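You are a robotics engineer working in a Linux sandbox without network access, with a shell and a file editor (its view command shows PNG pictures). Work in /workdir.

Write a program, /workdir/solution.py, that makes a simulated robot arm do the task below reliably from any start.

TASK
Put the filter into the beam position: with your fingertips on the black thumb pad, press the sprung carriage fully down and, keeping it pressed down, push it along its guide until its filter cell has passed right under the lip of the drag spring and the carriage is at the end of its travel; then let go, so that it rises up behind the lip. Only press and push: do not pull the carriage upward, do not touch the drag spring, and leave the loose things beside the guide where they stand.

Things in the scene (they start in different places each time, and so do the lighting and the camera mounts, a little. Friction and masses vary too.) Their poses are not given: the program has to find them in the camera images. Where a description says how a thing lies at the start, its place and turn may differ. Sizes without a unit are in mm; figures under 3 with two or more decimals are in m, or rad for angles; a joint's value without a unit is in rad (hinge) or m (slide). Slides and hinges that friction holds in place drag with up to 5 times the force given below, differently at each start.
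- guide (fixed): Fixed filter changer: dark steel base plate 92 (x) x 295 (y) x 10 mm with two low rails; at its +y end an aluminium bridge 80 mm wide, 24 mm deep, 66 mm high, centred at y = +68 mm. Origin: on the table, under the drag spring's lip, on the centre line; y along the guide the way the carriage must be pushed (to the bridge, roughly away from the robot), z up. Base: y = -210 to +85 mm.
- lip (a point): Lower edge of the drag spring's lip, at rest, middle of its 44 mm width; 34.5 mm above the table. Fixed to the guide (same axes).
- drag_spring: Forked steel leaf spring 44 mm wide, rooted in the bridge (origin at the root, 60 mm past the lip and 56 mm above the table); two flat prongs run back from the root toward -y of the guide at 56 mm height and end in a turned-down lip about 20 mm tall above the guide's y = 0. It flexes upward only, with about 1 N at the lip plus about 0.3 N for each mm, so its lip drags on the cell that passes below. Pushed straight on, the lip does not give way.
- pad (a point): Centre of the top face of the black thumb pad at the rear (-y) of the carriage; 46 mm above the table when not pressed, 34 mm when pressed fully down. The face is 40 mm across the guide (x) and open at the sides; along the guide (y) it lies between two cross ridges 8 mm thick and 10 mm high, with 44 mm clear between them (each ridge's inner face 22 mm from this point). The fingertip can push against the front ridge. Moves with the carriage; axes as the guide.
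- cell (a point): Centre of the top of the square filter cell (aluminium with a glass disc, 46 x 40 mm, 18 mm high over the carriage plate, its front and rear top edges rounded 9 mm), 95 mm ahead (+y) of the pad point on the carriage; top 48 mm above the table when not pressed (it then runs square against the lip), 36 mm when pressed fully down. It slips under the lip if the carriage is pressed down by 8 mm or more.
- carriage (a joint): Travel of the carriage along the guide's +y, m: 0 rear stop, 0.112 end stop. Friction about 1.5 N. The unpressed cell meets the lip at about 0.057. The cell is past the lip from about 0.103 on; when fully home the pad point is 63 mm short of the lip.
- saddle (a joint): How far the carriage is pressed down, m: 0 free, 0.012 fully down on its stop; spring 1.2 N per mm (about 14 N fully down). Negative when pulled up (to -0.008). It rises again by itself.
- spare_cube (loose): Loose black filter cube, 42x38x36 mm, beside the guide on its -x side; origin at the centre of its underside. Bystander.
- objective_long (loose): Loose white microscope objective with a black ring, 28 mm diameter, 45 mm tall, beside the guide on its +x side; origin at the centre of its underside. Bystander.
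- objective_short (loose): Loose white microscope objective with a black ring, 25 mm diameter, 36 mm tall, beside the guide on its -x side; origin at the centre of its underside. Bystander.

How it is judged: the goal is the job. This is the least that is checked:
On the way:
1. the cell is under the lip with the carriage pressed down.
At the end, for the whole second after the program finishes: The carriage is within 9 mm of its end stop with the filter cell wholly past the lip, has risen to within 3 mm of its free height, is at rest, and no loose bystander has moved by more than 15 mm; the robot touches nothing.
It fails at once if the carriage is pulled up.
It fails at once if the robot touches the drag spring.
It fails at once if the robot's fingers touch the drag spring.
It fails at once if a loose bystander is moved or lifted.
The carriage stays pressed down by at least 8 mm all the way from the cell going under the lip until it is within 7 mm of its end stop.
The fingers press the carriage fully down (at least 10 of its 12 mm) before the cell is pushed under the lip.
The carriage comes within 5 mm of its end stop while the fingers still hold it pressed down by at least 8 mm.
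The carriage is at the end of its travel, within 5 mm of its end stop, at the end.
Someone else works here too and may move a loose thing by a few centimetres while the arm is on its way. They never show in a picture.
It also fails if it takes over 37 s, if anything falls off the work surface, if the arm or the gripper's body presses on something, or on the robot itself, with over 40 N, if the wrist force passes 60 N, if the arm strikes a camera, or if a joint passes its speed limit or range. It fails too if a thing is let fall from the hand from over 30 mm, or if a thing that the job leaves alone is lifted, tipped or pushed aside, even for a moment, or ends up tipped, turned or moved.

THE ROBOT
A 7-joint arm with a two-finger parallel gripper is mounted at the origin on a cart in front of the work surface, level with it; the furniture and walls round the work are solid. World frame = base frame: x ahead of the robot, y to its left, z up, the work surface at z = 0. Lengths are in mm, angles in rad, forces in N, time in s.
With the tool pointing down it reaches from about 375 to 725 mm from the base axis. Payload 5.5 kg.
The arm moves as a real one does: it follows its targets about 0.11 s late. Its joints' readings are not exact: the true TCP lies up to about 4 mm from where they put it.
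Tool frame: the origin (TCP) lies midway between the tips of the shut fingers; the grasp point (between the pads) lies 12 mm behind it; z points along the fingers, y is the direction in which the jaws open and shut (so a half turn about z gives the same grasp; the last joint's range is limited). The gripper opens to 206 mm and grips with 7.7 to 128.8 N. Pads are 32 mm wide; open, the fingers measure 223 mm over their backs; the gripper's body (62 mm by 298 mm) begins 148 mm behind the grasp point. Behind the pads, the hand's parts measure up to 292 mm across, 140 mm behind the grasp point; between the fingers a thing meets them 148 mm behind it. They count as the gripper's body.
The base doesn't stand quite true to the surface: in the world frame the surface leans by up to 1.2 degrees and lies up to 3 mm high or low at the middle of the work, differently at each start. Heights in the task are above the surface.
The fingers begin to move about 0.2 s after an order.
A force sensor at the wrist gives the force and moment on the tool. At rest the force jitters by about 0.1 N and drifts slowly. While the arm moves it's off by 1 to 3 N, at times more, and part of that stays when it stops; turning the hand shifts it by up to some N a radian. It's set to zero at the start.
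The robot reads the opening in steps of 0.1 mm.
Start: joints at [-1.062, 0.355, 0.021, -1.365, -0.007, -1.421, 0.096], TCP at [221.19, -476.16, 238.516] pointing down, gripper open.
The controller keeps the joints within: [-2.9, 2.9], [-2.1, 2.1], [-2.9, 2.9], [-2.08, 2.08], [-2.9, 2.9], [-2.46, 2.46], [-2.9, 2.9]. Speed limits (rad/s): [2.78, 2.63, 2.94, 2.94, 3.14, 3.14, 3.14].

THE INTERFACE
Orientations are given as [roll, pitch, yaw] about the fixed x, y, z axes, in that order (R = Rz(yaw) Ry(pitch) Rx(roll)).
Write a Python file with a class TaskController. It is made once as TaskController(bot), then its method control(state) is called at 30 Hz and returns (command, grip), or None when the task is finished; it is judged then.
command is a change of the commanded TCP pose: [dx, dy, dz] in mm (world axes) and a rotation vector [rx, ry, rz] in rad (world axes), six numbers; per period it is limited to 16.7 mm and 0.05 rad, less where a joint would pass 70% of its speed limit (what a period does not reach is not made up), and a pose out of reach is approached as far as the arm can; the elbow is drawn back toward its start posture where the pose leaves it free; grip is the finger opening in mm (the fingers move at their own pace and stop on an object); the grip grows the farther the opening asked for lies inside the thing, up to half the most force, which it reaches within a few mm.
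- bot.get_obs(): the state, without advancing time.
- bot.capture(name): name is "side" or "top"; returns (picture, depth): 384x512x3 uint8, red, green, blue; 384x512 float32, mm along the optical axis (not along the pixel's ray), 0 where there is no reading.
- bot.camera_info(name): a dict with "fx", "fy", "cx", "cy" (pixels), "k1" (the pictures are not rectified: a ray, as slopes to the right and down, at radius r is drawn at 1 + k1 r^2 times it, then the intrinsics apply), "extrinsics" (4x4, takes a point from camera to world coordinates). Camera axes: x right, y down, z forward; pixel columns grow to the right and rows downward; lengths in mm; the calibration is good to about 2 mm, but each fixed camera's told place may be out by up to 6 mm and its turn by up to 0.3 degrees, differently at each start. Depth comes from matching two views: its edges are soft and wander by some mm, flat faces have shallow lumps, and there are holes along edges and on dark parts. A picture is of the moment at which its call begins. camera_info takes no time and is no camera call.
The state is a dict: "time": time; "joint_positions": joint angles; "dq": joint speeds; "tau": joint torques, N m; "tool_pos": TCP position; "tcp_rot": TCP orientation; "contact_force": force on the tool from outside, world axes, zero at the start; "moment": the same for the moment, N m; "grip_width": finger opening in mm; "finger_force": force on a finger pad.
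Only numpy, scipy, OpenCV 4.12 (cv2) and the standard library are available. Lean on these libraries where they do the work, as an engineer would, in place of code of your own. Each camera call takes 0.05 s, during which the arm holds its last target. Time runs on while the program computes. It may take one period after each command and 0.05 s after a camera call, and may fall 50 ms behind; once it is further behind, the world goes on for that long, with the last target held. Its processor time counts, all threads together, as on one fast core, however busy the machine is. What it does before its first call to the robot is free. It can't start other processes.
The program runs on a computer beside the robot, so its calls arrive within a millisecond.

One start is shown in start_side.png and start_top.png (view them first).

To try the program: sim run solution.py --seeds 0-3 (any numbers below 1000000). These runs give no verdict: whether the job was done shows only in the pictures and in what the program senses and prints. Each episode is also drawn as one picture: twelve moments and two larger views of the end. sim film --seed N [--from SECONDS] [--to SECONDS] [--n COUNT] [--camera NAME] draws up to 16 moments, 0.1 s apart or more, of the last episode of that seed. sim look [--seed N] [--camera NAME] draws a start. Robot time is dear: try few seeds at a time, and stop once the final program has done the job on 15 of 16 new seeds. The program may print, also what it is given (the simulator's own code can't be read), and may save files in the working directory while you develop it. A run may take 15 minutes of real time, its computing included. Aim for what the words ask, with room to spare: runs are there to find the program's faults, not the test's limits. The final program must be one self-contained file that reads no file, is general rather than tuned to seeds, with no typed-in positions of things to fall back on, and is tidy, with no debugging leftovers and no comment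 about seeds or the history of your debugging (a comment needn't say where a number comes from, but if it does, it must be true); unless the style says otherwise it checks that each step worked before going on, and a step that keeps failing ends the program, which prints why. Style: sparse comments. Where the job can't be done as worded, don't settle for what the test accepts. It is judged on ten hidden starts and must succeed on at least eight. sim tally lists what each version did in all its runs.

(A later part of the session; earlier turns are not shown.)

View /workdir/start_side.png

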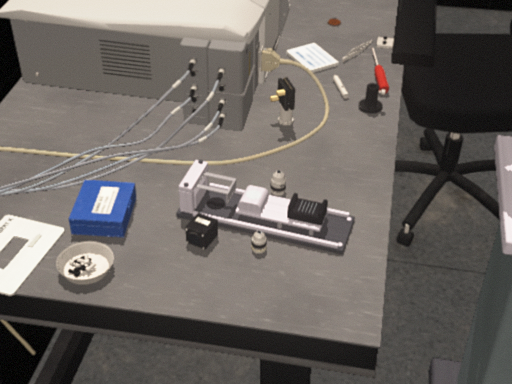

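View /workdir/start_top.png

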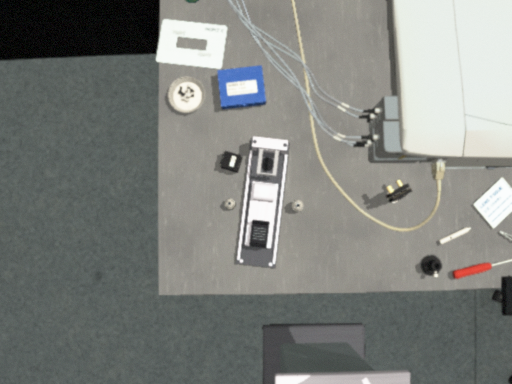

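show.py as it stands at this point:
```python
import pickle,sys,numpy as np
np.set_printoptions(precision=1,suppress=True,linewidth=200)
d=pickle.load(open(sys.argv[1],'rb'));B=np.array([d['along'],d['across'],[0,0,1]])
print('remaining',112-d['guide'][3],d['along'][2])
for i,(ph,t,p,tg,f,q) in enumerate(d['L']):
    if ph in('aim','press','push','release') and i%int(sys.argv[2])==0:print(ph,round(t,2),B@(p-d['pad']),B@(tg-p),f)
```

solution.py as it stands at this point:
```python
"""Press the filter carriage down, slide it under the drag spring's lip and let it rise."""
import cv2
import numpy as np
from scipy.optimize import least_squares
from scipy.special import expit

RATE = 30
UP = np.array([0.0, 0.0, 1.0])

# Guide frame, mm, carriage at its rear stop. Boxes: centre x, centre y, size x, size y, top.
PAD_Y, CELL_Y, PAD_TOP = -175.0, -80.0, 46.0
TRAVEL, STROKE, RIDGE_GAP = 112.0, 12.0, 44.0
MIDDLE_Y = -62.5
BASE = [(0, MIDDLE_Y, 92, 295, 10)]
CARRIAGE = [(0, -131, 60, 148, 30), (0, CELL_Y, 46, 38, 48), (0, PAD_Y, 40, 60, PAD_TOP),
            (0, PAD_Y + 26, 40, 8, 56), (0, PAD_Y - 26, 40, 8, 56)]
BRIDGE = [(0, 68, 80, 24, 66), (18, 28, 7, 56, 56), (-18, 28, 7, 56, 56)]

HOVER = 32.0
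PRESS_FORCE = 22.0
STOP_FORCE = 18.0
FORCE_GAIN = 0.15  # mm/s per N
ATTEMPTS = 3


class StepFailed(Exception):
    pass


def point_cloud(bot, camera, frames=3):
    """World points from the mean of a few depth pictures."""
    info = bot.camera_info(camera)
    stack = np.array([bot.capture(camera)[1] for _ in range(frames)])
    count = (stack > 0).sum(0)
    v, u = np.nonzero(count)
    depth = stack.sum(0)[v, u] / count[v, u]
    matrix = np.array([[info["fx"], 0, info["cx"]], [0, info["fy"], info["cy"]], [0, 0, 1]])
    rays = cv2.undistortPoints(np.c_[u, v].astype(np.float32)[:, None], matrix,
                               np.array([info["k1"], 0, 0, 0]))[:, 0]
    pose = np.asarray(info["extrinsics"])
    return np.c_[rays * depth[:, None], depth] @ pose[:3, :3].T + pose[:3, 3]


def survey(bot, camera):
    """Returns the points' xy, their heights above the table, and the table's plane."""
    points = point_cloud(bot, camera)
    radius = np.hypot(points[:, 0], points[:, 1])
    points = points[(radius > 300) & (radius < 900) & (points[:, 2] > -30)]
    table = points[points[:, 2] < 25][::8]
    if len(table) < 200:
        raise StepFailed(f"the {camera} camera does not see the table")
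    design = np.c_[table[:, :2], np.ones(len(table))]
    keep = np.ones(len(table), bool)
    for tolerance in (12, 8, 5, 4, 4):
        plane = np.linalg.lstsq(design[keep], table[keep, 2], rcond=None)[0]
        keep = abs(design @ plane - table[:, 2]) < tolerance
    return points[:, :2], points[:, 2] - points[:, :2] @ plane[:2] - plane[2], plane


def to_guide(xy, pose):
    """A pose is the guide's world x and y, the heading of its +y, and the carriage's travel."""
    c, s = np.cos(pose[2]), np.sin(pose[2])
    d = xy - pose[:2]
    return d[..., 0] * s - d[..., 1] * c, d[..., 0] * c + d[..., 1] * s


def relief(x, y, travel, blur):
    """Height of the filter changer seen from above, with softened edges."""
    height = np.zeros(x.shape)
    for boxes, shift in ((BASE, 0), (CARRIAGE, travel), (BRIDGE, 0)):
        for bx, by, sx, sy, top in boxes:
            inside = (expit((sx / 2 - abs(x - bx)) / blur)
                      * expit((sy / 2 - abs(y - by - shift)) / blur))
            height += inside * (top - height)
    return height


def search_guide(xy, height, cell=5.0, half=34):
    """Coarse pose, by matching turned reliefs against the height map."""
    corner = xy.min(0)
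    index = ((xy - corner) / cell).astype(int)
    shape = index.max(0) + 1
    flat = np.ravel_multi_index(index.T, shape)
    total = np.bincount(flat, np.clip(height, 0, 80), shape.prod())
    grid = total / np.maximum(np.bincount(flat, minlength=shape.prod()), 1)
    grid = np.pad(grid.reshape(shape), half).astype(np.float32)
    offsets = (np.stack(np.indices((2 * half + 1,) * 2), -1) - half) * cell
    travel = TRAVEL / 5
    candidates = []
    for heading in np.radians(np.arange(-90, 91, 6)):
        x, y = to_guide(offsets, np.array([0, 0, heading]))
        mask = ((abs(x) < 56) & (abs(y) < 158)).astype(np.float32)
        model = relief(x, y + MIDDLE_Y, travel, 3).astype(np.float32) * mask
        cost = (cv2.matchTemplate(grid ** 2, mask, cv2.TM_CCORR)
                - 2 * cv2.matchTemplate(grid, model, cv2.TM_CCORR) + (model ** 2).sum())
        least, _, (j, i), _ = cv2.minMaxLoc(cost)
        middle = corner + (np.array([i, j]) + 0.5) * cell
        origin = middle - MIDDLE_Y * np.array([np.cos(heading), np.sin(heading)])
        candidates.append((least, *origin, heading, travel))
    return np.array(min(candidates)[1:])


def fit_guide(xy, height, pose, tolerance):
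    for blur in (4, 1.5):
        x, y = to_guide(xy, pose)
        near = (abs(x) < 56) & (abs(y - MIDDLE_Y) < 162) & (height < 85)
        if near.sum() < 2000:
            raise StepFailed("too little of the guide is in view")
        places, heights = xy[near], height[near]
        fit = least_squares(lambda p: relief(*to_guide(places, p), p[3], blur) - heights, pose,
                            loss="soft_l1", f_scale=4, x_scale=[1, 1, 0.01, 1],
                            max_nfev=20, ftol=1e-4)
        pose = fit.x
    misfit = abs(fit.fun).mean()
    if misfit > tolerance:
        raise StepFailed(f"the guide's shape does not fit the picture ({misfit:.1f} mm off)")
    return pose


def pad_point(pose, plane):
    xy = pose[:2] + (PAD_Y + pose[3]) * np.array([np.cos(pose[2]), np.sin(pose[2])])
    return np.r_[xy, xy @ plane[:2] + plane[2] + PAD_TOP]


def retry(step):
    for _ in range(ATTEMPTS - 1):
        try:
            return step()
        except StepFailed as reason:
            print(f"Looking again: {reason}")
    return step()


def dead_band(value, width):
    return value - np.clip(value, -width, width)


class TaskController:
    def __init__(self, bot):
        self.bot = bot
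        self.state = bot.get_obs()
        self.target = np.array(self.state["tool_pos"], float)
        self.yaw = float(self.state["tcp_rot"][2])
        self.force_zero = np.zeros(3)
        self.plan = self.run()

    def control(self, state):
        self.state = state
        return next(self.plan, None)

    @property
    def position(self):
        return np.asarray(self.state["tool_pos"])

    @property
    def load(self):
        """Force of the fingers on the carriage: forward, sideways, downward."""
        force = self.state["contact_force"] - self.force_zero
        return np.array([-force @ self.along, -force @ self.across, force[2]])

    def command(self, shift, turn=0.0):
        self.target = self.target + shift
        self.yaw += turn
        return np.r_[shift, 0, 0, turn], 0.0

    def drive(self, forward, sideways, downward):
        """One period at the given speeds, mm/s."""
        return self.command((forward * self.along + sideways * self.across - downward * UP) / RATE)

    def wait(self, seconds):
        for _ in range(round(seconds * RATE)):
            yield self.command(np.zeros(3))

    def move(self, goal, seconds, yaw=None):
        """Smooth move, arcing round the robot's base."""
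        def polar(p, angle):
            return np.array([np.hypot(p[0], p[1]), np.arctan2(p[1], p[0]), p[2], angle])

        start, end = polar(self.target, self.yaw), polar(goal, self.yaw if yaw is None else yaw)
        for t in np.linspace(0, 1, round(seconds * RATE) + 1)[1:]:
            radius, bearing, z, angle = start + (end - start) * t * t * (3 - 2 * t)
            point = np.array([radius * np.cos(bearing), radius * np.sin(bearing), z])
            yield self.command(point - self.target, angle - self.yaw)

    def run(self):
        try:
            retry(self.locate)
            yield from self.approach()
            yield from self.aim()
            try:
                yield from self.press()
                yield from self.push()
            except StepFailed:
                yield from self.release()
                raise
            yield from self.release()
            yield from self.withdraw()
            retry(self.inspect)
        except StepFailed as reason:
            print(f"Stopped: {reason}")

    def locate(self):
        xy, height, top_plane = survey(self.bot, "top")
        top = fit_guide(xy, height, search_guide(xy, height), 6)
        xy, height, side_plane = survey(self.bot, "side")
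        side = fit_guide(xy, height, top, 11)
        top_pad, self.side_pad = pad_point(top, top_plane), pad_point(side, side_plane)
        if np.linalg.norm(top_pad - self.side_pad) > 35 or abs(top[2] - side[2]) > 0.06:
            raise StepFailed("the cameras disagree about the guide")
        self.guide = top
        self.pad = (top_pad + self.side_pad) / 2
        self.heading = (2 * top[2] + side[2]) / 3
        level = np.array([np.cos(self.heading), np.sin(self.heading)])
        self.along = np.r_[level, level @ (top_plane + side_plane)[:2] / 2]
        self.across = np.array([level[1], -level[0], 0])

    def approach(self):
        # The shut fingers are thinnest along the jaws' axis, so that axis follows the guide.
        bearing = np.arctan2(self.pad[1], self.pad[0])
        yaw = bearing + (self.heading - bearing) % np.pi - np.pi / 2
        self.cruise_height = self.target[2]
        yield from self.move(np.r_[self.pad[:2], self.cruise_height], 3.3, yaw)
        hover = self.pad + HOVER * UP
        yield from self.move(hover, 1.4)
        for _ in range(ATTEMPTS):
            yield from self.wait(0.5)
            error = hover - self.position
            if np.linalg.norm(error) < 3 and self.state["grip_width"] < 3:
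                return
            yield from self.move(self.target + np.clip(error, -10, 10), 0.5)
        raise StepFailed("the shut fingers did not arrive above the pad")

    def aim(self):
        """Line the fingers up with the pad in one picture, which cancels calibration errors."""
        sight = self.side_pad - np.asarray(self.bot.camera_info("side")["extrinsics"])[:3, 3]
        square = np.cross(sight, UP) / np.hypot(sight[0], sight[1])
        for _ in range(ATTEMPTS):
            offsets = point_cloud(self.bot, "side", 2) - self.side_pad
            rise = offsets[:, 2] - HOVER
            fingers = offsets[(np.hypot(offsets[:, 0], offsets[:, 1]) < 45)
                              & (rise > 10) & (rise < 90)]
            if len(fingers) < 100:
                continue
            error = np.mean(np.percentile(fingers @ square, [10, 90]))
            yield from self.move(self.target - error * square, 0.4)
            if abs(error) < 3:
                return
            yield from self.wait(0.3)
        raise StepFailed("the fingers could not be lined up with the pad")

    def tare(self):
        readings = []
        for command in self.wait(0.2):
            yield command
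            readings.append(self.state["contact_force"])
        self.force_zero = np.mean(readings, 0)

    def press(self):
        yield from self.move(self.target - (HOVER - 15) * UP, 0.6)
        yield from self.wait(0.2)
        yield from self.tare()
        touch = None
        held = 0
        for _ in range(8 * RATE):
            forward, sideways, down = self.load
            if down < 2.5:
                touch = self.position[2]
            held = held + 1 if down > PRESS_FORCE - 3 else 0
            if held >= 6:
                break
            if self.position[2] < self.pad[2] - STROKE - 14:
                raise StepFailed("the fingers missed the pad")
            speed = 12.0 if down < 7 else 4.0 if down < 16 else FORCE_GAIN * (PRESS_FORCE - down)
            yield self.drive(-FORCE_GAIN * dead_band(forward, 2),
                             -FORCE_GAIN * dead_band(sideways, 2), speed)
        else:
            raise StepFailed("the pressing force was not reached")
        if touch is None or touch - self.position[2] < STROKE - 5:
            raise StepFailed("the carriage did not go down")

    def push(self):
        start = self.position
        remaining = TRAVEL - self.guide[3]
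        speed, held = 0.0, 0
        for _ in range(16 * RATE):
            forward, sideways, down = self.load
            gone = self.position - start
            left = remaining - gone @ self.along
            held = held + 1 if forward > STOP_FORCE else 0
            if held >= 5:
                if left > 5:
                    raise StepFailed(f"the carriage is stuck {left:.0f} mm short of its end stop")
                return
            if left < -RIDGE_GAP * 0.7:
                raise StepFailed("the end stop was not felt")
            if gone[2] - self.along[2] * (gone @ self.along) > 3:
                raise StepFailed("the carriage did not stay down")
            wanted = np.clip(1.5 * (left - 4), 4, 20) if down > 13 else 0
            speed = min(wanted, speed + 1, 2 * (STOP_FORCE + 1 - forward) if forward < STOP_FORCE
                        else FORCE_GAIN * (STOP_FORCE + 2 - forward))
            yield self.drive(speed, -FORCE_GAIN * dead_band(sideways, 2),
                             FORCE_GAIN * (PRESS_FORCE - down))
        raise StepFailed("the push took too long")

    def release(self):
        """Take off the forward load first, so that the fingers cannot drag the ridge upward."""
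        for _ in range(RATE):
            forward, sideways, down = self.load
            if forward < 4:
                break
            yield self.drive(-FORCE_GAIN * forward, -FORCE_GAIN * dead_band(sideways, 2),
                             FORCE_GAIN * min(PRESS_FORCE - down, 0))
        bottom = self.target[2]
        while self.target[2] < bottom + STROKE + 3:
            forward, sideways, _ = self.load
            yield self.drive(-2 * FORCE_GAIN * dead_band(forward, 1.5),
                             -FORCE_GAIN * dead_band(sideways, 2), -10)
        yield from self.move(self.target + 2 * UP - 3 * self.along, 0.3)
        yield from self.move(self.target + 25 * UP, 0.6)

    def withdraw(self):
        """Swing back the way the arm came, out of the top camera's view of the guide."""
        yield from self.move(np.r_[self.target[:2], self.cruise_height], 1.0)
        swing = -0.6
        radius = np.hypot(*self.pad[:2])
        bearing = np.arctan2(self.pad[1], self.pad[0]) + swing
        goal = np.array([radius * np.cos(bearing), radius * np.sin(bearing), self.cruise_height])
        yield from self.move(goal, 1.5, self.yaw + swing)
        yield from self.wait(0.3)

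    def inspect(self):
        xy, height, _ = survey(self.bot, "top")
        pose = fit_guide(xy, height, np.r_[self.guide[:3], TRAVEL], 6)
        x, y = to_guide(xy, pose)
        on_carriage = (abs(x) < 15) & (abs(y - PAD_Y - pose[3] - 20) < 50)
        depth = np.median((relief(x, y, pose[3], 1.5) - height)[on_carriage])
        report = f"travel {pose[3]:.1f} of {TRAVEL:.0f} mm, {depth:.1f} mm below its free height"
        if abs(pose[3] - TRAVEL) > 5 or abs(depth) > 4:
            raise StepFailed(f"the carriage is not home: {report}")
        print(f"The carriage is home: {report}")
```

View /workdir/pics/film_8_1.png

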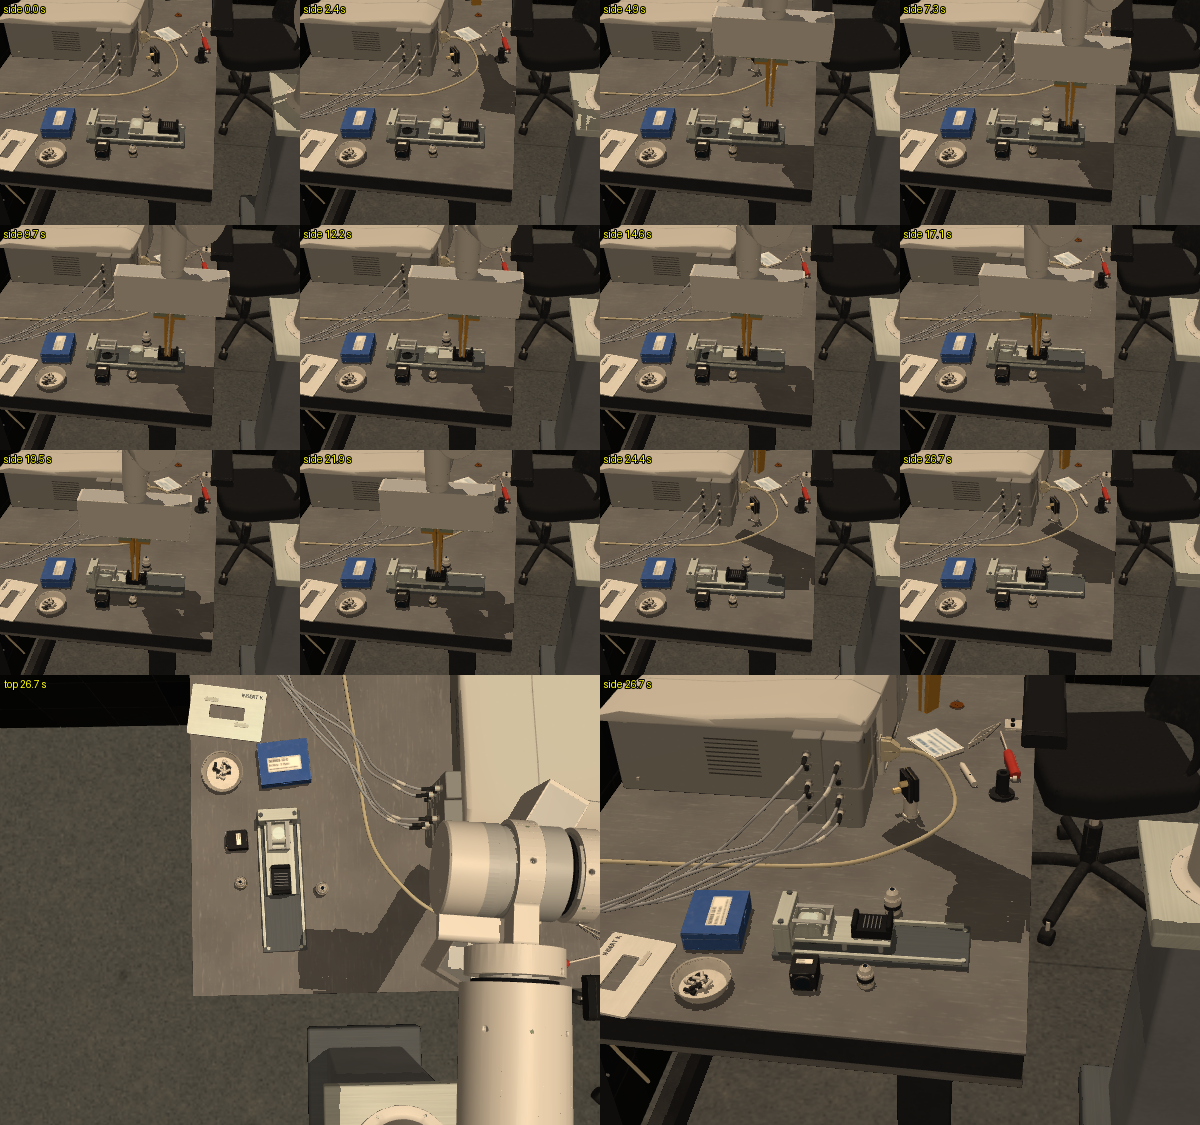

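```bash
cd /workdir; python3 - <<'E'
s=open('solution.py').read()
a=s.index("    def release(self):");b=s.index("    def withdraw(self):")
s=s[:a]+'''    def release(self):
        """Rise without dragging the carriage backward or its front ridge upward."""
        lead = (self.target - self.position) @ self.along
        yield from self.move(self.target - lead * self.along, 0.3)
        free = self.position[2] + STROKE + 1
        for _ in range(3 * RATE):
            if self.position[2] > free:
                break
            forward, sideways, down = self.load
            allowed = np.clip(forward, 0, 1.5 + 0.6 * max(down, 0))
            yield self.drive(3 * FORCE_GAIN * (allowed - forward),
                             -FORCE_GAIN * dead_band(sideways, 2), -10)
        yield from self.move(self.target + UP - 5 * self.along, 0.4)
        yield from self.move(self.target + 25 * UP, 0.7)
        if np.linalg.norm(self.load) > 6:
            raise StepFailed("the fingers did not come free of the pad")

'''+s[b:]
open('solution.py','w').write(s)
E
cat > summ.py <<'E'
import pickle,sys,numpy as np
np.set_printoptions(precision=1,suppress=True,linewidth=200)
for n in sys.argv[1:]:
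    d=pickle.load(open(n,'rb'));B=np.array([d['along'],d['across'],[0,0,1]])
    g=lambda k:(np.array([B@(l[2]-d['pad']) for l in d['L'] if l[0]==k]),np.array([l[4] for l in d['L'] if l[0]==k]))
    p,f=g('push');r,rf=g('release');q=np.array([l[5] for l in d['L']])
    rise=p[:,2]-p[0,2]-(p[:,0]-p[0,0])*d['along'][2]*0-(p[:,0]-p[0,0])*d['along'][2]
    c=r[:,2]<r[0,2]+12
    print(n[5:-4],'hd %.2f'%d['guide'][2],'start',p[0],'over %.1f'%(p[-1,0]-p[0,0]-112+d['guide'][3]),'down %.1f-%.1f'%(f[:,2].min(),f[:,2].max()),'fric %.1f'%np.median(f[:,0]),'lat %.1f'%abs(f[:,1]).max(),'rise %.1f'%rise.max(),'back %.1f'%(r[c,0].min()-p[-1,0]),'relF',rf.min(0),'qmargin %.2f'%(np.array([2.9,2.1,2.9,2.08,2.9,2.46,2.9])-abs(q)).min())
E
rm data/r*; cat solution.py wrap.txt > dev.py; sim run dev.py --seeds 0,2,3,5 || sim run dev.py --seeds 2-5; python3 summ.py data/r*
```

```bash
cd /workdir; sed 's/^STOP_FORCE = 18.0/STOP_FORCE = 30.0/; s/^PRESS_FORCE = 22.0/PRESS_FORCE = 19.5/' dev.py > dev_slip.py; sim run dev_slip.py --seeds 4; python3 show.py $(ls -t data/r*|head -1) 4 | tail -75
```

```text
seed 0: ran (25.51 s, 0.64 s of it while the program computed)
  peaks (forces smoothed over 0.04 s; joint_speed as a share of its limit): {'wrist_N': 37.66, 'joint_speed': 0.21}
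  printed:
    The carriage is home: travel 112.0 of 112 mm, 0.3 mm below its free height
    data/r468_276.pkl [575.37973396 190.31582403  -0.68708903  39.13678603] [468.04720181 276.76177508  47.1384038 ]
seed 2: ran (26.57 s, 0.51 s of it while the program computed)
  peaks (forces smoothed over 0.04 s; joint_speed as a share of its limit): {'wrist_N': 44.08, 'joint_speed': 0.2}
  printed:
    The carriage is home: travel 112.6 of 112 mm, -0.7 mm below its free height
    data/r507_257.pkl [ 6.43357830e+02  2.10391364e+02 -3.25332231e-01  2.96065862e+01] [507.43382894 257.32357184  43.2281516 ]
seed 3: ran (27.44 s, 0.64 s of it while the program computed)
  peaks (forces smoothed over 0.04 s; joint_speed as a share of its limit): {'wrist_N': 44.29, 'joint_speed': 0.23}
  printed:
    The carriage is home: travel 113.2 of 112 mm, 0.6 mm below its free height
    data/r462_125.pkl [6.26892267e+02 1.69235390e+02 2.71139543e-01 4.46057909e+00] [462.23972047 125.27346548  43.21228694]
seed 5: ran (26.69 s, 0.53 s of it while the program computed)
  peaks (forces smoothed over 0.04 s; joint_speed as a share of its limit): {'wrist_N': 34.28, 'joint_speed': 0.19}
  printed:
    The carriage is home: travel 113.0 of 112 mm, 0.5 mm below its free height
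    data/r413_218.pkl [5.86038838e+02 2.24451575e+02 3.38581613e-02 1.38260558e+00] [413.24563398 218.61874271  43.61935623]
seed 0 drawn, picture: /workdir/pics/film_12_0.png
seed 2 drawn, picture: /workdir/pics/film_12_2.png
seed 3 drawn, picture: /workdir/pics/film_12_3.png
seed 5 drawn, picture: /workdir/pics/film_12_5.png
4 run
r413_218 hd 0.03 start [ -1.9  -0.2 -12.2] over -1.3 down 15.4-28.9 fric 5.9 lat 12.6 rise 0.1 back -0.9 relF [-3.1 -1.3 -0.7] qmargin 0.20
r462_125 hd 0.27 start [ -2.    0.1 -15.8] over 0.2 down 20.1-44.2 fric 7.6 lat 16.1 rise 0.1 back -0.8 relF [-6.  -3.8 -0.9] qmargin 0.26
r468_276 hd -0.69 start [ -2.    2.3 -11.8] over -1.6 down 19.2-36.7 fric 4.8 lat 9.3 rise 0.2 back -0.9 relF [-2.6 -1.  -1.6] qmargin 0.43
r507_257 hd -0.33 start [ -6.8   3.4 -11.5] over -0.2 down 17.5-34.1 fric 2.7 lat 10.9 rise 0.1 back -1.4 relF [-2.6 -2.8 -1.3] qmargin 0.49
```

```text
seed 4: ran (29.31 s, 0.21 s of it while the program computed)
  peaks (forces smoothed over 0.04 s; joint_speed as a share of its limit): {'wrist_N': 38.83, 'joint_speed': 0.23}
  printed:
    The carriage is home: travel 113.0 of 112 mm, 0.1 mm below its free height
    data/r513_339.pkl [625.42472252 254.40759693  -0.64598321  30.55860017] [513.29154506 339.1049591   43.12269174]
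seed 4 drawn, picture: /workdir/pics/film_13_4.png
1 run
push 15.02 [74.8 -0.4 -8.8] [ 3.4  2.1 -0.1] [ 5.1 -0.  19.1]
push 15.15 [75.3 -0.4 -8.8] [ 3.4  2.1 -0.1] [ 5.1  0.  19.1]
push 15.28 [75.9 -0.4 -8.8] [ 3.4  2.1 -0.1] [ 5.  -0.1 19.6]
push 15.42 [76.4 -0.4 -8.8] [ 3.4  2.1 -0.1] [ 5.1 -0.  19.6]
push 15.55 [76.9 -0.4 -8.8] [ 3.4  2.1 -0.1] [ 5.1 -0.1 19.4]
push 15.68 [77.5 -0.4 -8.8] [ 3.4  2.1 -0.1] [ 5.1 -0.1 19.6]
push 15.82 [78.  -0.4 -8.8] [ 3.4  2.1 -0.1] [ 5.4 -0.  19.4]
push 15.95 [78.5 -0.4 -8.8] [ 3.4  2.1 -0.1] [ 5.1 -0.1 19.3]
push 16.08 [79.1 -0.4 -8.8] [ 3.4  2.1 -0.1] [ 5.3 -0.2 19.6]
push 16.22 [79.6 -0.4 -8.8] [ 3.4  2.1 -0.1] [ 5.3 -0.1 19.4]
push 16.35 [80.1 -0.4 -8.8] [ 3.4  2.1 -0.1] [ 5.3 -0.3 19.3]
push 16.48 [80.7 -0.4 -8.8] [ 3.4  2.1 -0.1] [ 5.5 -0.2 19.8]
push 16.62 [81.2 -0.4 -8.8] [ 3.4  2.1 -0.1] [ 4.9 -0.1 19.3]
push 16.75 [81.4 -0.4 -8.9] [ 3.8  2.1 -0.1] [ 7.8 -0.3 21.1]
push 16.88 [81.4 -0.4 -8.9] [ 4.3  2.1 -0. ] [10.6 -0.2 22.1]
push 17.02 [81.4 -0.4 -8.9] [4.8 2.1 0.1] [12.6 -0.4 22.8]
push 17.15 [81.5 -0.4 -8.9] [5.3 2.1 0.1] [14.9 -0.5 23.5]
push 17.28 [81.5 -0.4 -8.9] [5.8 2.1 0.2] [17.1 -0.5 24.2]
push 17.42 [81.5 -0.4 -8.9] [6.3 2.1 0.3] [19.  -0.7 24.4]
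push 17.55 [81.6 -0.4 -8.9] [6.8 2.1 0.4] [21.  -0.6 24.6]
push 17.68 [81.6 -0.4 -8.9] [7.2 2.1 0.5] [21.2 -0.4 24.4]
push 17.82 [82.3 -0.5 -8.9] [7.1 2.2 0.5] [19.  -0.9 22.5]
push 17.95 [83.1 -0.5 -8.8] [6.8 2.2 0.5] [18.  -0.1 21.1]
push 18.08 [83.8 -0.5 -8.8] [6.7 2.2 0.5] [16.8  0.2 20.6]
push 18.22 [84.4 -0.5 -8.8] [6.6 2.2 0.5] [16.4  0.1 19.5]
push 18.35 [85.1 -0.5 -8.8] [6.4 2.2 0.5] [16.   0.2 19. ]
push 18.48 [85.2 -0.5 -8.9] [6.9 2.2 0.6] [17.8 -0.4 21.3]
push 18.62 [85.3 -0.5 -8.9] [7.3 2.2 0.6] [19.2 -0.7 21.9]
push 18.75 [85.8 -0.6 -8.8] [7.3 2.3 0.6] [17.8 -0.6 20.8]
push 18.88 [86.4 -0.6 -8.8] [7.2 2.3 0.6] [17.6 -0.7 20.4]
push 19.02 [86.8 -0.6 -8.8] [7.4 2.3 0.7] [19.  -0.5 20.9]
push 19.15 [87.2 -0.6 -8.8] [7.6 2.3 0.7] [18.5 -0.5 20.9]
push 19.28 [87.7 -0.6 -8.8] [7.5 2.4 0.7] [17.6 -0.5 20.1]
push 19.42 [88.5 -0.7 -8.8] [7.3 2.4 0.7] [16.  -0.3 18.5]
push 19.55 [89.6 -0.7 -8.8] [6.7 2.4 0.6] [15.6  0.  18.3]
push 19.68 [90.2 -0.6 -8.8] [6.7 2.4 0.6] [15.4  0.5 18.3]
push 19.82 [90.5 -0.6 -8.8] [6.9 2.3 0.6] [16.7  0.3 19.8]
push 19.95 [90.6 -0.7 -8.9] [7.3 2.4 0.7] [18.7 -0.3 21.1]
push 20.08 [90.7 -0.7 -8.9] [7.8 2.4 0.7] [19.6 -0.7 21.6]
push 20.22 [91.4 -0.7 -8.9] [7.6 2.4 0.7] [16.8  0.2 20. ]
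push 20.35 [92.8 -0.6 -8.8] [6.7 2.4 0.6] [14.2  0.5 17.2]
push 20.48 [93.4 -0.6 -8.9] [6.6 2.3 0.6] [16.2  1.  19.1]
push 20.62 [93.9 -0.6 -8.8] [6.7 2.4 0.6] [16.4  0.3 18.9]
push 20.75 [93.9 -0.7 -8.9] [7.2 2.4 0.7] [18.3 -0.1 20.9]
push 20.88 [94.  -0.7 -8.9] [7.7 2.4 0.7] [20.4 -0.4 21.8]
push 21.02 [94.5 -0.7 -8.9] [7.7 2.4 0.7] [17.5 -0.7 20.5]
push 21.15 [95.1 -0.7 -8.9] [7.6 2.4 0.7] [21.1  0.6 21.6]
push 21.28 [95.1 -0.7 -8.9] [8.2 2.4 0.8] [22.6 -0.3 22.4]
push 21.42 [95.1 -0.7 -8.9] [8.7 2.4 0.9] [24.3 -0.7 23.2]
push 21.55 [95.2 -0.7 -8.9] [9.2 2.4 0.9] [26.4 -0.8 23.8]
push 21.68 [95.2 -0.7 -8.9] [9.7 2.4 1. ] [28.5 -0.9 24.4]
push 21.82 [95.2 -0.7 -8.9] [9.9 2.4 1.1] [30.3 -1.1 24.7]
release 21.95 [95.2 -0.7 -8.9] [9.6 2.4 1.2] [30.7 -1.4 24.3]
release 22.08 [95.2 -0.7 -8.9] [4.1 2.4 1.2] [30.5 -1.2 24.1]
release 22.22 [94.9 -0.7 -9.3] [0.4 2.4 1.7] [ 7.3  1.6 33.9]
release 22.35 [94.7 -0.6 -9.1] [0.6 2.3 2.8] [-4.6  4.5 24.9]
release 22.48 [94.7 -0.6 -8.8] [0.8 2.2 3.9] [-3.8  5.6 14.4]
release 22.62 [94.8 -0.6 -8.7] [1.  2.1 5.1] [-3.1  4.9 14. ]
release 22.75 [94.8 -0.6 -8. ] [1.1 2.1 5.8] [-2.4  4.9 13.3]
release 22.88 [94.8 -0.5 -7.1] [1.3 2.  6.1] [-3.1  7.1 12.1]
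release 23.02 [94.8 -0.5 -5.7] [1.3 1.8 6.1] [-0.1  7.8 10.3]
release 23.15 [94.8 -0.5 -4.5] [1.3 1.7 6.3] [1.3 8.5 9. ]
release 23.28 [94.9 -0.4 -3.3] [1.2 1.5 6.4] [2.5 8.9 7.8]
release 23.42 [94.9 -0.2 -2.1] [1.2 1.1 6.5] [2.  8.  6.1]
release 23.55 [94.8  0.4 -1. ] [1.3 0.5 6.7] [-0.5  4.8  4.6]
release 23.68 [94.5  1.8  0.6] [ 1.7 -1.   6.4] [0.3 2.5 2.8]
release 23.82 [94.7  2.4  4.2] [ 1.3 -1.6  3.9] [-0.4  0.   0.1]
release 23.95 [94.3  0.6  7.3] [-0.1  0.2  1.1] [-0.1  0.1 -0.2]
release 24.08 [94.4 -0.2  9. ] [-2.5  1.  -0.1] [-0.1  0.3  0.1]
release 24.22 [94.6 -0.6 10.7] [-3.5  1.4 -1.4] [0.1 0.4 0.1]
release 24.35 [94.   0.8 10.7] [-2.9 -0.   2. ] [-0.1 -0.  -0.7]
release 24.48 [93.   3.4 12.2] [-2.  -2.6  6.7] [-0.5  0.7 -1.1]
release 24.62 [91.5  4.9 17.6] [-0.6 -4.1  8.4] [ 0.8 -0.4 -1. ]
release 24.75 [91.2  1.7 26.4] [-0.3 -0.9  5.3] [-0.5  1.  -0.3]
release 24.88 [91.4  0.4 32.9] [-0.5  0.5  1.2] [-0.1 -0.2  0.3]
```

```bash
cd /workdir; python3 show.py data/r462_125.pkl 2 | awk '$2>9.8 && $2<13.2'; python3 show.py data/r507_257.pkl 2 | awk '$2>16.3 && $2<20.5'; python3 - <<'E'
import pickle,glob,numpy as np
for n in glob.glob('data/r*'):
    L=pickle.load(open(n,'rb'))['L']
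    for ph in('press','push','release'):
        l=max((l for l in L if l[0]==ph),key=lambda l:np.linalg.norm(l[4]));print(n,ph,round(l[1],2),l[4].round(1))
E
```

```text
press 9.83 [ -2.    0.1 -10.5] [-0.2 -0.4 -1. ] [1.  0.4 8.7]
press 9.9 [ -2.    0.1 -10.7] [-0.2 -0.4 -1.1] [1.2 0.5 9.1]
press 9.97 [ -2.    0.1 -11. ] [-0.2 -0.4 -1.1] [1.3 0.3 8.9]
press 10.03 [ -2.    0.1 -11.2] [-0.2 -0.4 -1.1] [1.4 0.8 9.3]
press 10.1 [ -1.9   0.1 -11.4] [-0.2 -0.4 -1.2] [1.3 0.7 9.7]
press 10.17 [ -1.9   0.1 -11.7] [-0.2 -0.4 -1.2] [ 1.5  0.7 10. ]
press 10.23 [ -1.9   0.1 -11.9] [-0.2 -0.4 -1.2] [ 1.7  0.3 10.3]
press 10.3 [ -2.    0.1 -12.2] [-0.2 -0.4 -1.2] [ 2.   0.4 10.7]
press 10.37 [ -2.    0.1 -12.5] [-0.2 -0.4 -1.2] [ 2.2  0.9 10.6]
press 10.43 [ -2.    0.1 -12.7] [-0.2 -0.4 -1.2] [ 2.4  0.8 11. ]
press 10.5 [ -1.9   0.1 -12.9] [-0.2 -0.4 -1.3] [ 2.6  0.8 11.7]
press 10.57 [ -2.    0.1 -13.2] [-0.2 -0.4 -1.3] [ 2.5  0.9 11.7]
press 10.63 [ -2.    0.1 -13.4] [-0.3 -0.4 -1.3] [ 2.9  0.9 11.9]
press 10.7 [ -2.    0.1 -13.7] [-0.3 -0.5 -1.3] [ 2.4  0.7 12.3]
press 10.77 [ -2.    0.1 -14. ] [-0.3 -0.5 -1.3] [ 2.2  0.8 12.4]
press 10.83 [ -2.    0.1 -14.2] [-0.3 -0.4 -1.3] [ 2.2  1.1 12.9]
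press 10.9 [ -2.    0.1 -14.5] [-0.3 -0.4 -1.3] [ 2.3  0.7 13.1]
press 10.97 [ -2.    0.1 -14.7] [-0.3 -0.5 -1.3] [ 2.3  0.9 13.6]
press 11.03 [ -2.    0.1 -15. ] [-0.3 -0.5 -1.3] [ 2.4  1.  13.9]
press 11.1 [ -2.    0.1 -15.3] [-0.3 -0.5 -1.3] [ 2.3  0.9 14.1]
press 11.17 [ -2.    0.1 -15.5] [-0.3 -0.5 -1.4] [ 2.4  1.  14.3]
press 11.23 [ -2.    0.1 -15.7] [-0.3 -0.5 -1.2] [ 3.4  1.6 22.2]
press 11.3 [ -2.    0.1 -15.8] [-0.3 -0.5 -1. ] [ 3.6  2.  25.8]
press 11.37 [ -2.    0.1 -15.8] [-0.3 -0.5 -1. ] [ 3.2  2.1 26. ]
push 11.48 [ -2.    0.1 -15.8] [-0.2 -0.5 -1. ] [ 2.7  1.9 23.9]
push 11.55 [ -2.    0.1 -15.8] [ 0.  -0.5 -1. ] [ 2.1  1.7 23.1]
push 11.62 [ -2.    0.1 -15.8] [ 0.4 -0.5 -1. ] [ 1.1  1.8 23.4]
push 11.68 [ -2.1   0.2 -15.9] [ 1.  -0.5 -0.8] [-0.4  2.7 29.1]
push 11.75 [ -2.1   0.2 -16.1] [ 1.6 -0.6 -0.5] [-1.9  3.7 36.2]
push 11.82 [ -2.    0.2 -16.2] [ 2.3 -0.6 -0.2] [ 8.1  3.8 41.9]
push 11.88 [ -1.5   0.2 -16.2] [ 2.7 -0.6  0.1] [ 7.2  4.1 44.2]
push 11.95 [ -0.4   0.2 -16.1] [ 2.6 -0.6  0.2] [ 7.3  2.9 40.1]
push 12.02 [  0.9   0.1 -16. ] [ 2.5 -0.5  0.3] [ 7.2 -0.4 35.2]
push 12.08 [  1.6   0.  -15.9] [ 3.1 -0.4  0.3] [ 7.7 -2.1 33. ]
push 12.15 [  2.4  -0.  -15.9] [ 3.6 -0.4  0.4] [ 7.7 -4.4 32.3]
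push 12.22 [  3.5  -0.1 -15.8] [ 3.9 -0.2  0.5] [ 8.  -7.2 30.8]
push 12.28 [  4.6  -0.2 -15.7] [ 4.1 -0.1  0.5] [ 7.8 -9.9 29.3]
push 12.35 [  5.8  -0.3 -15.7] [4.3 0.1 0.6] [  7.4 -12.8  27.6]
push 12.42 [  6.9  -0.4 -15.7] [4.5 0.3 0.6] [  7.4 -15.5  26.6]
push 12.48 [  8.   -0.3 -15.6] [4.7 0.4 0.6] [  7.6 -14.5  25.8]
push 12.55 [  9.3  -0.2 -15.5] [4.8 0.3 0.6] [ 7.7 -9.4 24.5]
push 12.62 [ 10.6  -0.  -15.5] [4.8 0.2 0.6] [ 7.3 -4.3 22.7]
push 12.68 [ 11.9   0.1 -15.4] [4.8 0.1 0.5] [ 7.4 -0.4 21.4]
push 12.75 [ 13.2   0.2 -15.4] [4.9 0.  0.5] [ 7.6  1.8 20.4]
push 12.82 [ 14.4   0.2 -15.3] [ 4.9 -0.   0.5] [ 8.   3.8 20.1]
push 12.88 [ 15.7   0.1 -15.3] [5.  0.1 0.5] [ 7.3  0.5 20.7]
push 12.95 [ 17.    0.1 -15.3] [5.  0.1 0.5] [ 7.1  0.1 21.4]
push 13.02 [ 18.3   0.1 -15.3] [5.1 0.1 0.5] [ 7.3 -0.4 21.6]
push 13.08 [ 19.7   0.  -15.3] [5.1 0.1 0.5] [ 7.7 -1.7 21.6]
push 13.15 [ 21.    0.  -15.3] [5.1 0.1 0.5] [ 7.4 -2.4 21.7]
push 16.32 [ 68.5   3.2 -11.6] [2.1 0.9 0.1] [ 2.6 -2.5 21.7]
push 16.38 [ 68.8   3.2 -11.6] [2.1 0.9 0.1] [ 2.6 -2.6 21.8]
push 16.45 [ 69.2   3.2 -11.6] [2.  0.9 0.1] [ 2.6 -2.5 21.5]
push 16.52 [ 69.4   3.2 -11.6] [2.  0.9 0.1] [ 2.5 -2.6 21.6]
push 16.58 [ 69.7   3.2 -11.6] [2.  0.9 0. ] [ 2.5 -2.5 21.6]
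push 16.65 [ 70.    3.2 -11.6] [2.  0.9 0. ] [ 2.6 -2.4 21.7]
push 16.72 [ 70.2   3.2 -11.6] [2.  0.9 0. ] [ 2.6 -2.6 21.6]
push 16.78 [ 70.5   3.2 -11.6] [2.  0.9 0. ] [ 2.7 -2.7 21.5]
push 16.85 [ 70.7   3.2 -11.6] [2.  0.9 0. ] [ 2.5 -2.6 21.8]
push 16.92 [ 71.    3.2 -11.6] [2.  0.9 0. ] [ 2.4 -2.7 21.9]
push 16.98 [ 71.3   3.2 -11.6] [2.  0.9 0. ] [ 2.6 -2.5 21.4]
push 17.05 [ 71.6   3.2 -11.6] [2.  0.9 0. ] [ 2.6 -2.4 21.6]
push 17.12 [ 71.8   3.2 -11.6] [2.  0.9 0. ] [ 2.7 -2.2 21.6]
push 17.18 [ 72.1   3.2 -11.6] [2.  0.9 0. ] [ 2.9 -2.7 21.6]
push 17.25 [ 72.4   3.2 -11.6] [2.  0.9 0. ] [ 2.6 -2.3 21.6]
push 17.32 [ 72.6   3.2 -11.6] [2.  0.9 0. ] [ 2.6 -2.3 21.8]
push 17.38 [ 72.9   3.2 -11.6] [2.  0.9 0. ] [ 2.9 -2.3 21.7]
push 17.45 [ 73.2   3.2 -11.6] [2.  0.9 0. ] [ 2.6 -2.4 21.4]
push 17.52 [ 73.4   3.2 -11.6] [2.  0.9 0. ] [ 2.6 -2.4 21.7]
push 17.58 [ 73.7   3.2 -11.6] [2. 1. 0.] [ 2.5 -2.4 21.8]
push 17.65 [ 74.    3.2 -11.6] [2. 1. 0.] [ 2.5 -2.6 21.9]
push 17.72 [ 74.2   3.2 -11.6] [2. 1. 0.] [ 2.6 -2.5 21.7]
push 17.78 [ 74.5   3.2 -11.6] [2. 1. 0.] [ 2.8 -2.5 21.7]
push 17.85 [ 74.8   3.2 -11.6] [2. 1. 0.] [ 2.7 -2.4 22. ]
push 17.92 [ 75.    3.2 -11.6] [2. 1. 0.] [ 2.7 -2.6 21.9]
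push 17.98 [ 75.1   3.2 -11.6] [2.2 1.  0. ] [ 4.6 -1.9 23.2]
push 18.05 [ 75.1   3.2 -11.7] [2.5 1.  0.1] [ 5.1 -2.6 24.2]
push 18.12 [ 75.1   3.2 -11.7] [2.7 1.  0.1] [ 6.3 -2.4 24.8]
push 18.18 [ 75.2   3.2 -11.7] [3.  1.  0.2] [ 7.2 -2.6 25.3]
push 18.25 [ 75.2   3.2 -11.7] [3.2 1.  0.2] [ 8.3 -2.5 26.1]
push 18.32 [ 75.2   3.2 -11.7] [3.5 1.  0.3] [ 9.1 -2.5 26.4]
push 18.38 [ 75.2   3.2 -11.7] [3.7 1.  0.3] [10.  -2.7 27. ]
push 18.45 [ 75.2   3.2 -11.7] [4.  1.  0.4] [11.1 -2.5 27.2]
push 18.52 [ 75.2   3.2 -11.7] [4.2 1.  0.4] [12.1 -2.4 27.5]
push 18.58 [ 75.2   3.2 -11.7] [4.5 1.1 0.5] [12.9 -2.6 27.9]
push 18.65 [ 75.3   3.2 -11.7] [4.7 1.1 0.5] [13.8 -2.5 28. ]
push 18.72 [ 75.3   3.2 -11.7] [5.  1.1 0.6] [14.6 -2.5 28.3]
push 18.78 [ 75.3   3.2 -11.7] [5.2 1.1 0.7] [15.4 -2.5 28.4]
push 18.85 [ 75.3   3.2 -11.7] [5.5 1.1 0.7] [16.2 -2.6 28.5]
push 18.92 [ 75.3   3.2 -11.7] [5.7 1.1 0.8] [17.2 -2.6 28.7]
push 18.98 [ 75.3   3.2 -11.7] [5.8 1.1 0.9] [18.1 -2.5 28.6]
push 19.05 [ 75.3   3.2 -11.7] [5.8 1.1 0.9] [18.7 -2.6 28.7]
release 19.12 [ 75.3   3.2 -11.7] [5.6 1.1 0.9] [18.5 -2.8 28.5]
release 19.18 [ 75.4   3.2 -11.7] [4.3 1.1 0.9] [18.3 -2.7 28. ]
release 19.25 [ 75.3   3.2 -11.7] [2.4 1.1 0.9] [18.3 -2.7 28.1]
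release 19.32 [ 75.3   3.2 -11.7] [0.8 1.1 0.9] [16.8 -1.8 28.8]
release 19.38 [ 75.1   3.4 -12. ] [0.2 0.9 1.3] [ 8.9  4.6 38.5]
release 19.45 [ 75.    3.3 -12.2] [0.3 1.  2.1] [ 4.6  1.4 44.8]
release 19.52 [ 75.    3.3 -12. ] [0.3 0.9 2.6] [ 1.9  2.6 36.3]
release 19.58 [ 75.    3.3 -11.7] [0.3 0.9 3. ] [ 0.1  2.9 25.4]
release 19.65 [ 75.1   3.3 -11.6] [0.3 0.9 3.5] [ 0.   2.3 21.1]
release 19.72 [ 75.1   3.3 -11.5] [0.3 0.9 4.1] [ 0.1  1.7 17.9]
release 19.78 [ 75.1   3.3 -11.4] [0.2 1.  4.6] [ 1.1  0.8 13.9]
release 19.85 [ 75.1   3.2 -11.1] [0.2 1.  5. ] [ 4.  -1.1 13.6]
release 19.92 [ 75.1   3.3 -10.8] [0.2 1.  5.3] [ 1.7  0.9 12.9]
release 19.98 [ 75.1   3.3 -10.3] [0.3 0.9 5.5] [-0.1  1.8 12.4]
release 20.05 [75.1  3.4 -9.8] [0.3 0.9 5.7] [-1.5  3.1 12.1]
release 20.12 [75.   3.4 -9.3] [0.4 0.8 5.9] [-2.5  4.7 11.4]
release 20.18 [74.9  3.5 -8.8] [0.6 0.7 6.1] [-2.3  7.3 10.9]
release 20.25 [74.9  3.6 -8.4] [0.8 0.5 6.3] [-2.4  8.6 10.1]
release 20.32 [74.9  3.6 -7.7] [0.8 0.5 6.3] [-1.9  8.5  9.5]
release 20.38 [74.9  3.6 -7.1] [0.8 0.4 6.3] [-1.2  8.6  8.6]
release 20.45 [74.9  3.7 -6.5] [0.9 0.3 6.4] [-1.   7.8  8.1]
data/r507_257.pkl press 11.63 [ 1.5  2.5 25.3]
data/r507_257.pkl push 12.28 [ 2.4 -8.  34.1]
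data/r507_257.pkl release 19.42 [ 8.8  3.1 44.4]
data/r468_276.pkl press 11.84 [ 3.4  0.2 24.7]
data/r468_276.pkl push 12.59 [ 5.2 -9.3 36.5]
data/r468_276.pkl release 18.09 [18.9  1.3 26.5]
data/r513_339.pkl press 10.23 [ 1.1  5.8 25.3]
data/r513_339.pkl push 21.88 [30.9 -1.3 24.8]
data/r513_339.pkl release 21.95 [30.7 -1.4 24.3]
data/r413_218.pkl press 10.93 [ 1.2  1.5 25.1]
data/r413_218.pkl push 19.27 [19.1 -1.2 28.8]
data/r413_218.pkl release 19.41 [18.9 -1.3 28.4]
data/r462_125.pkl press 11.33 [ 3.4  2.1 26.2]
data/r462_125.pkl push 11.88 [ 7.2  4.1 44.2]
data/r462_125.pkl release 20.28 [ 4.9 -0.7 44. ]
```

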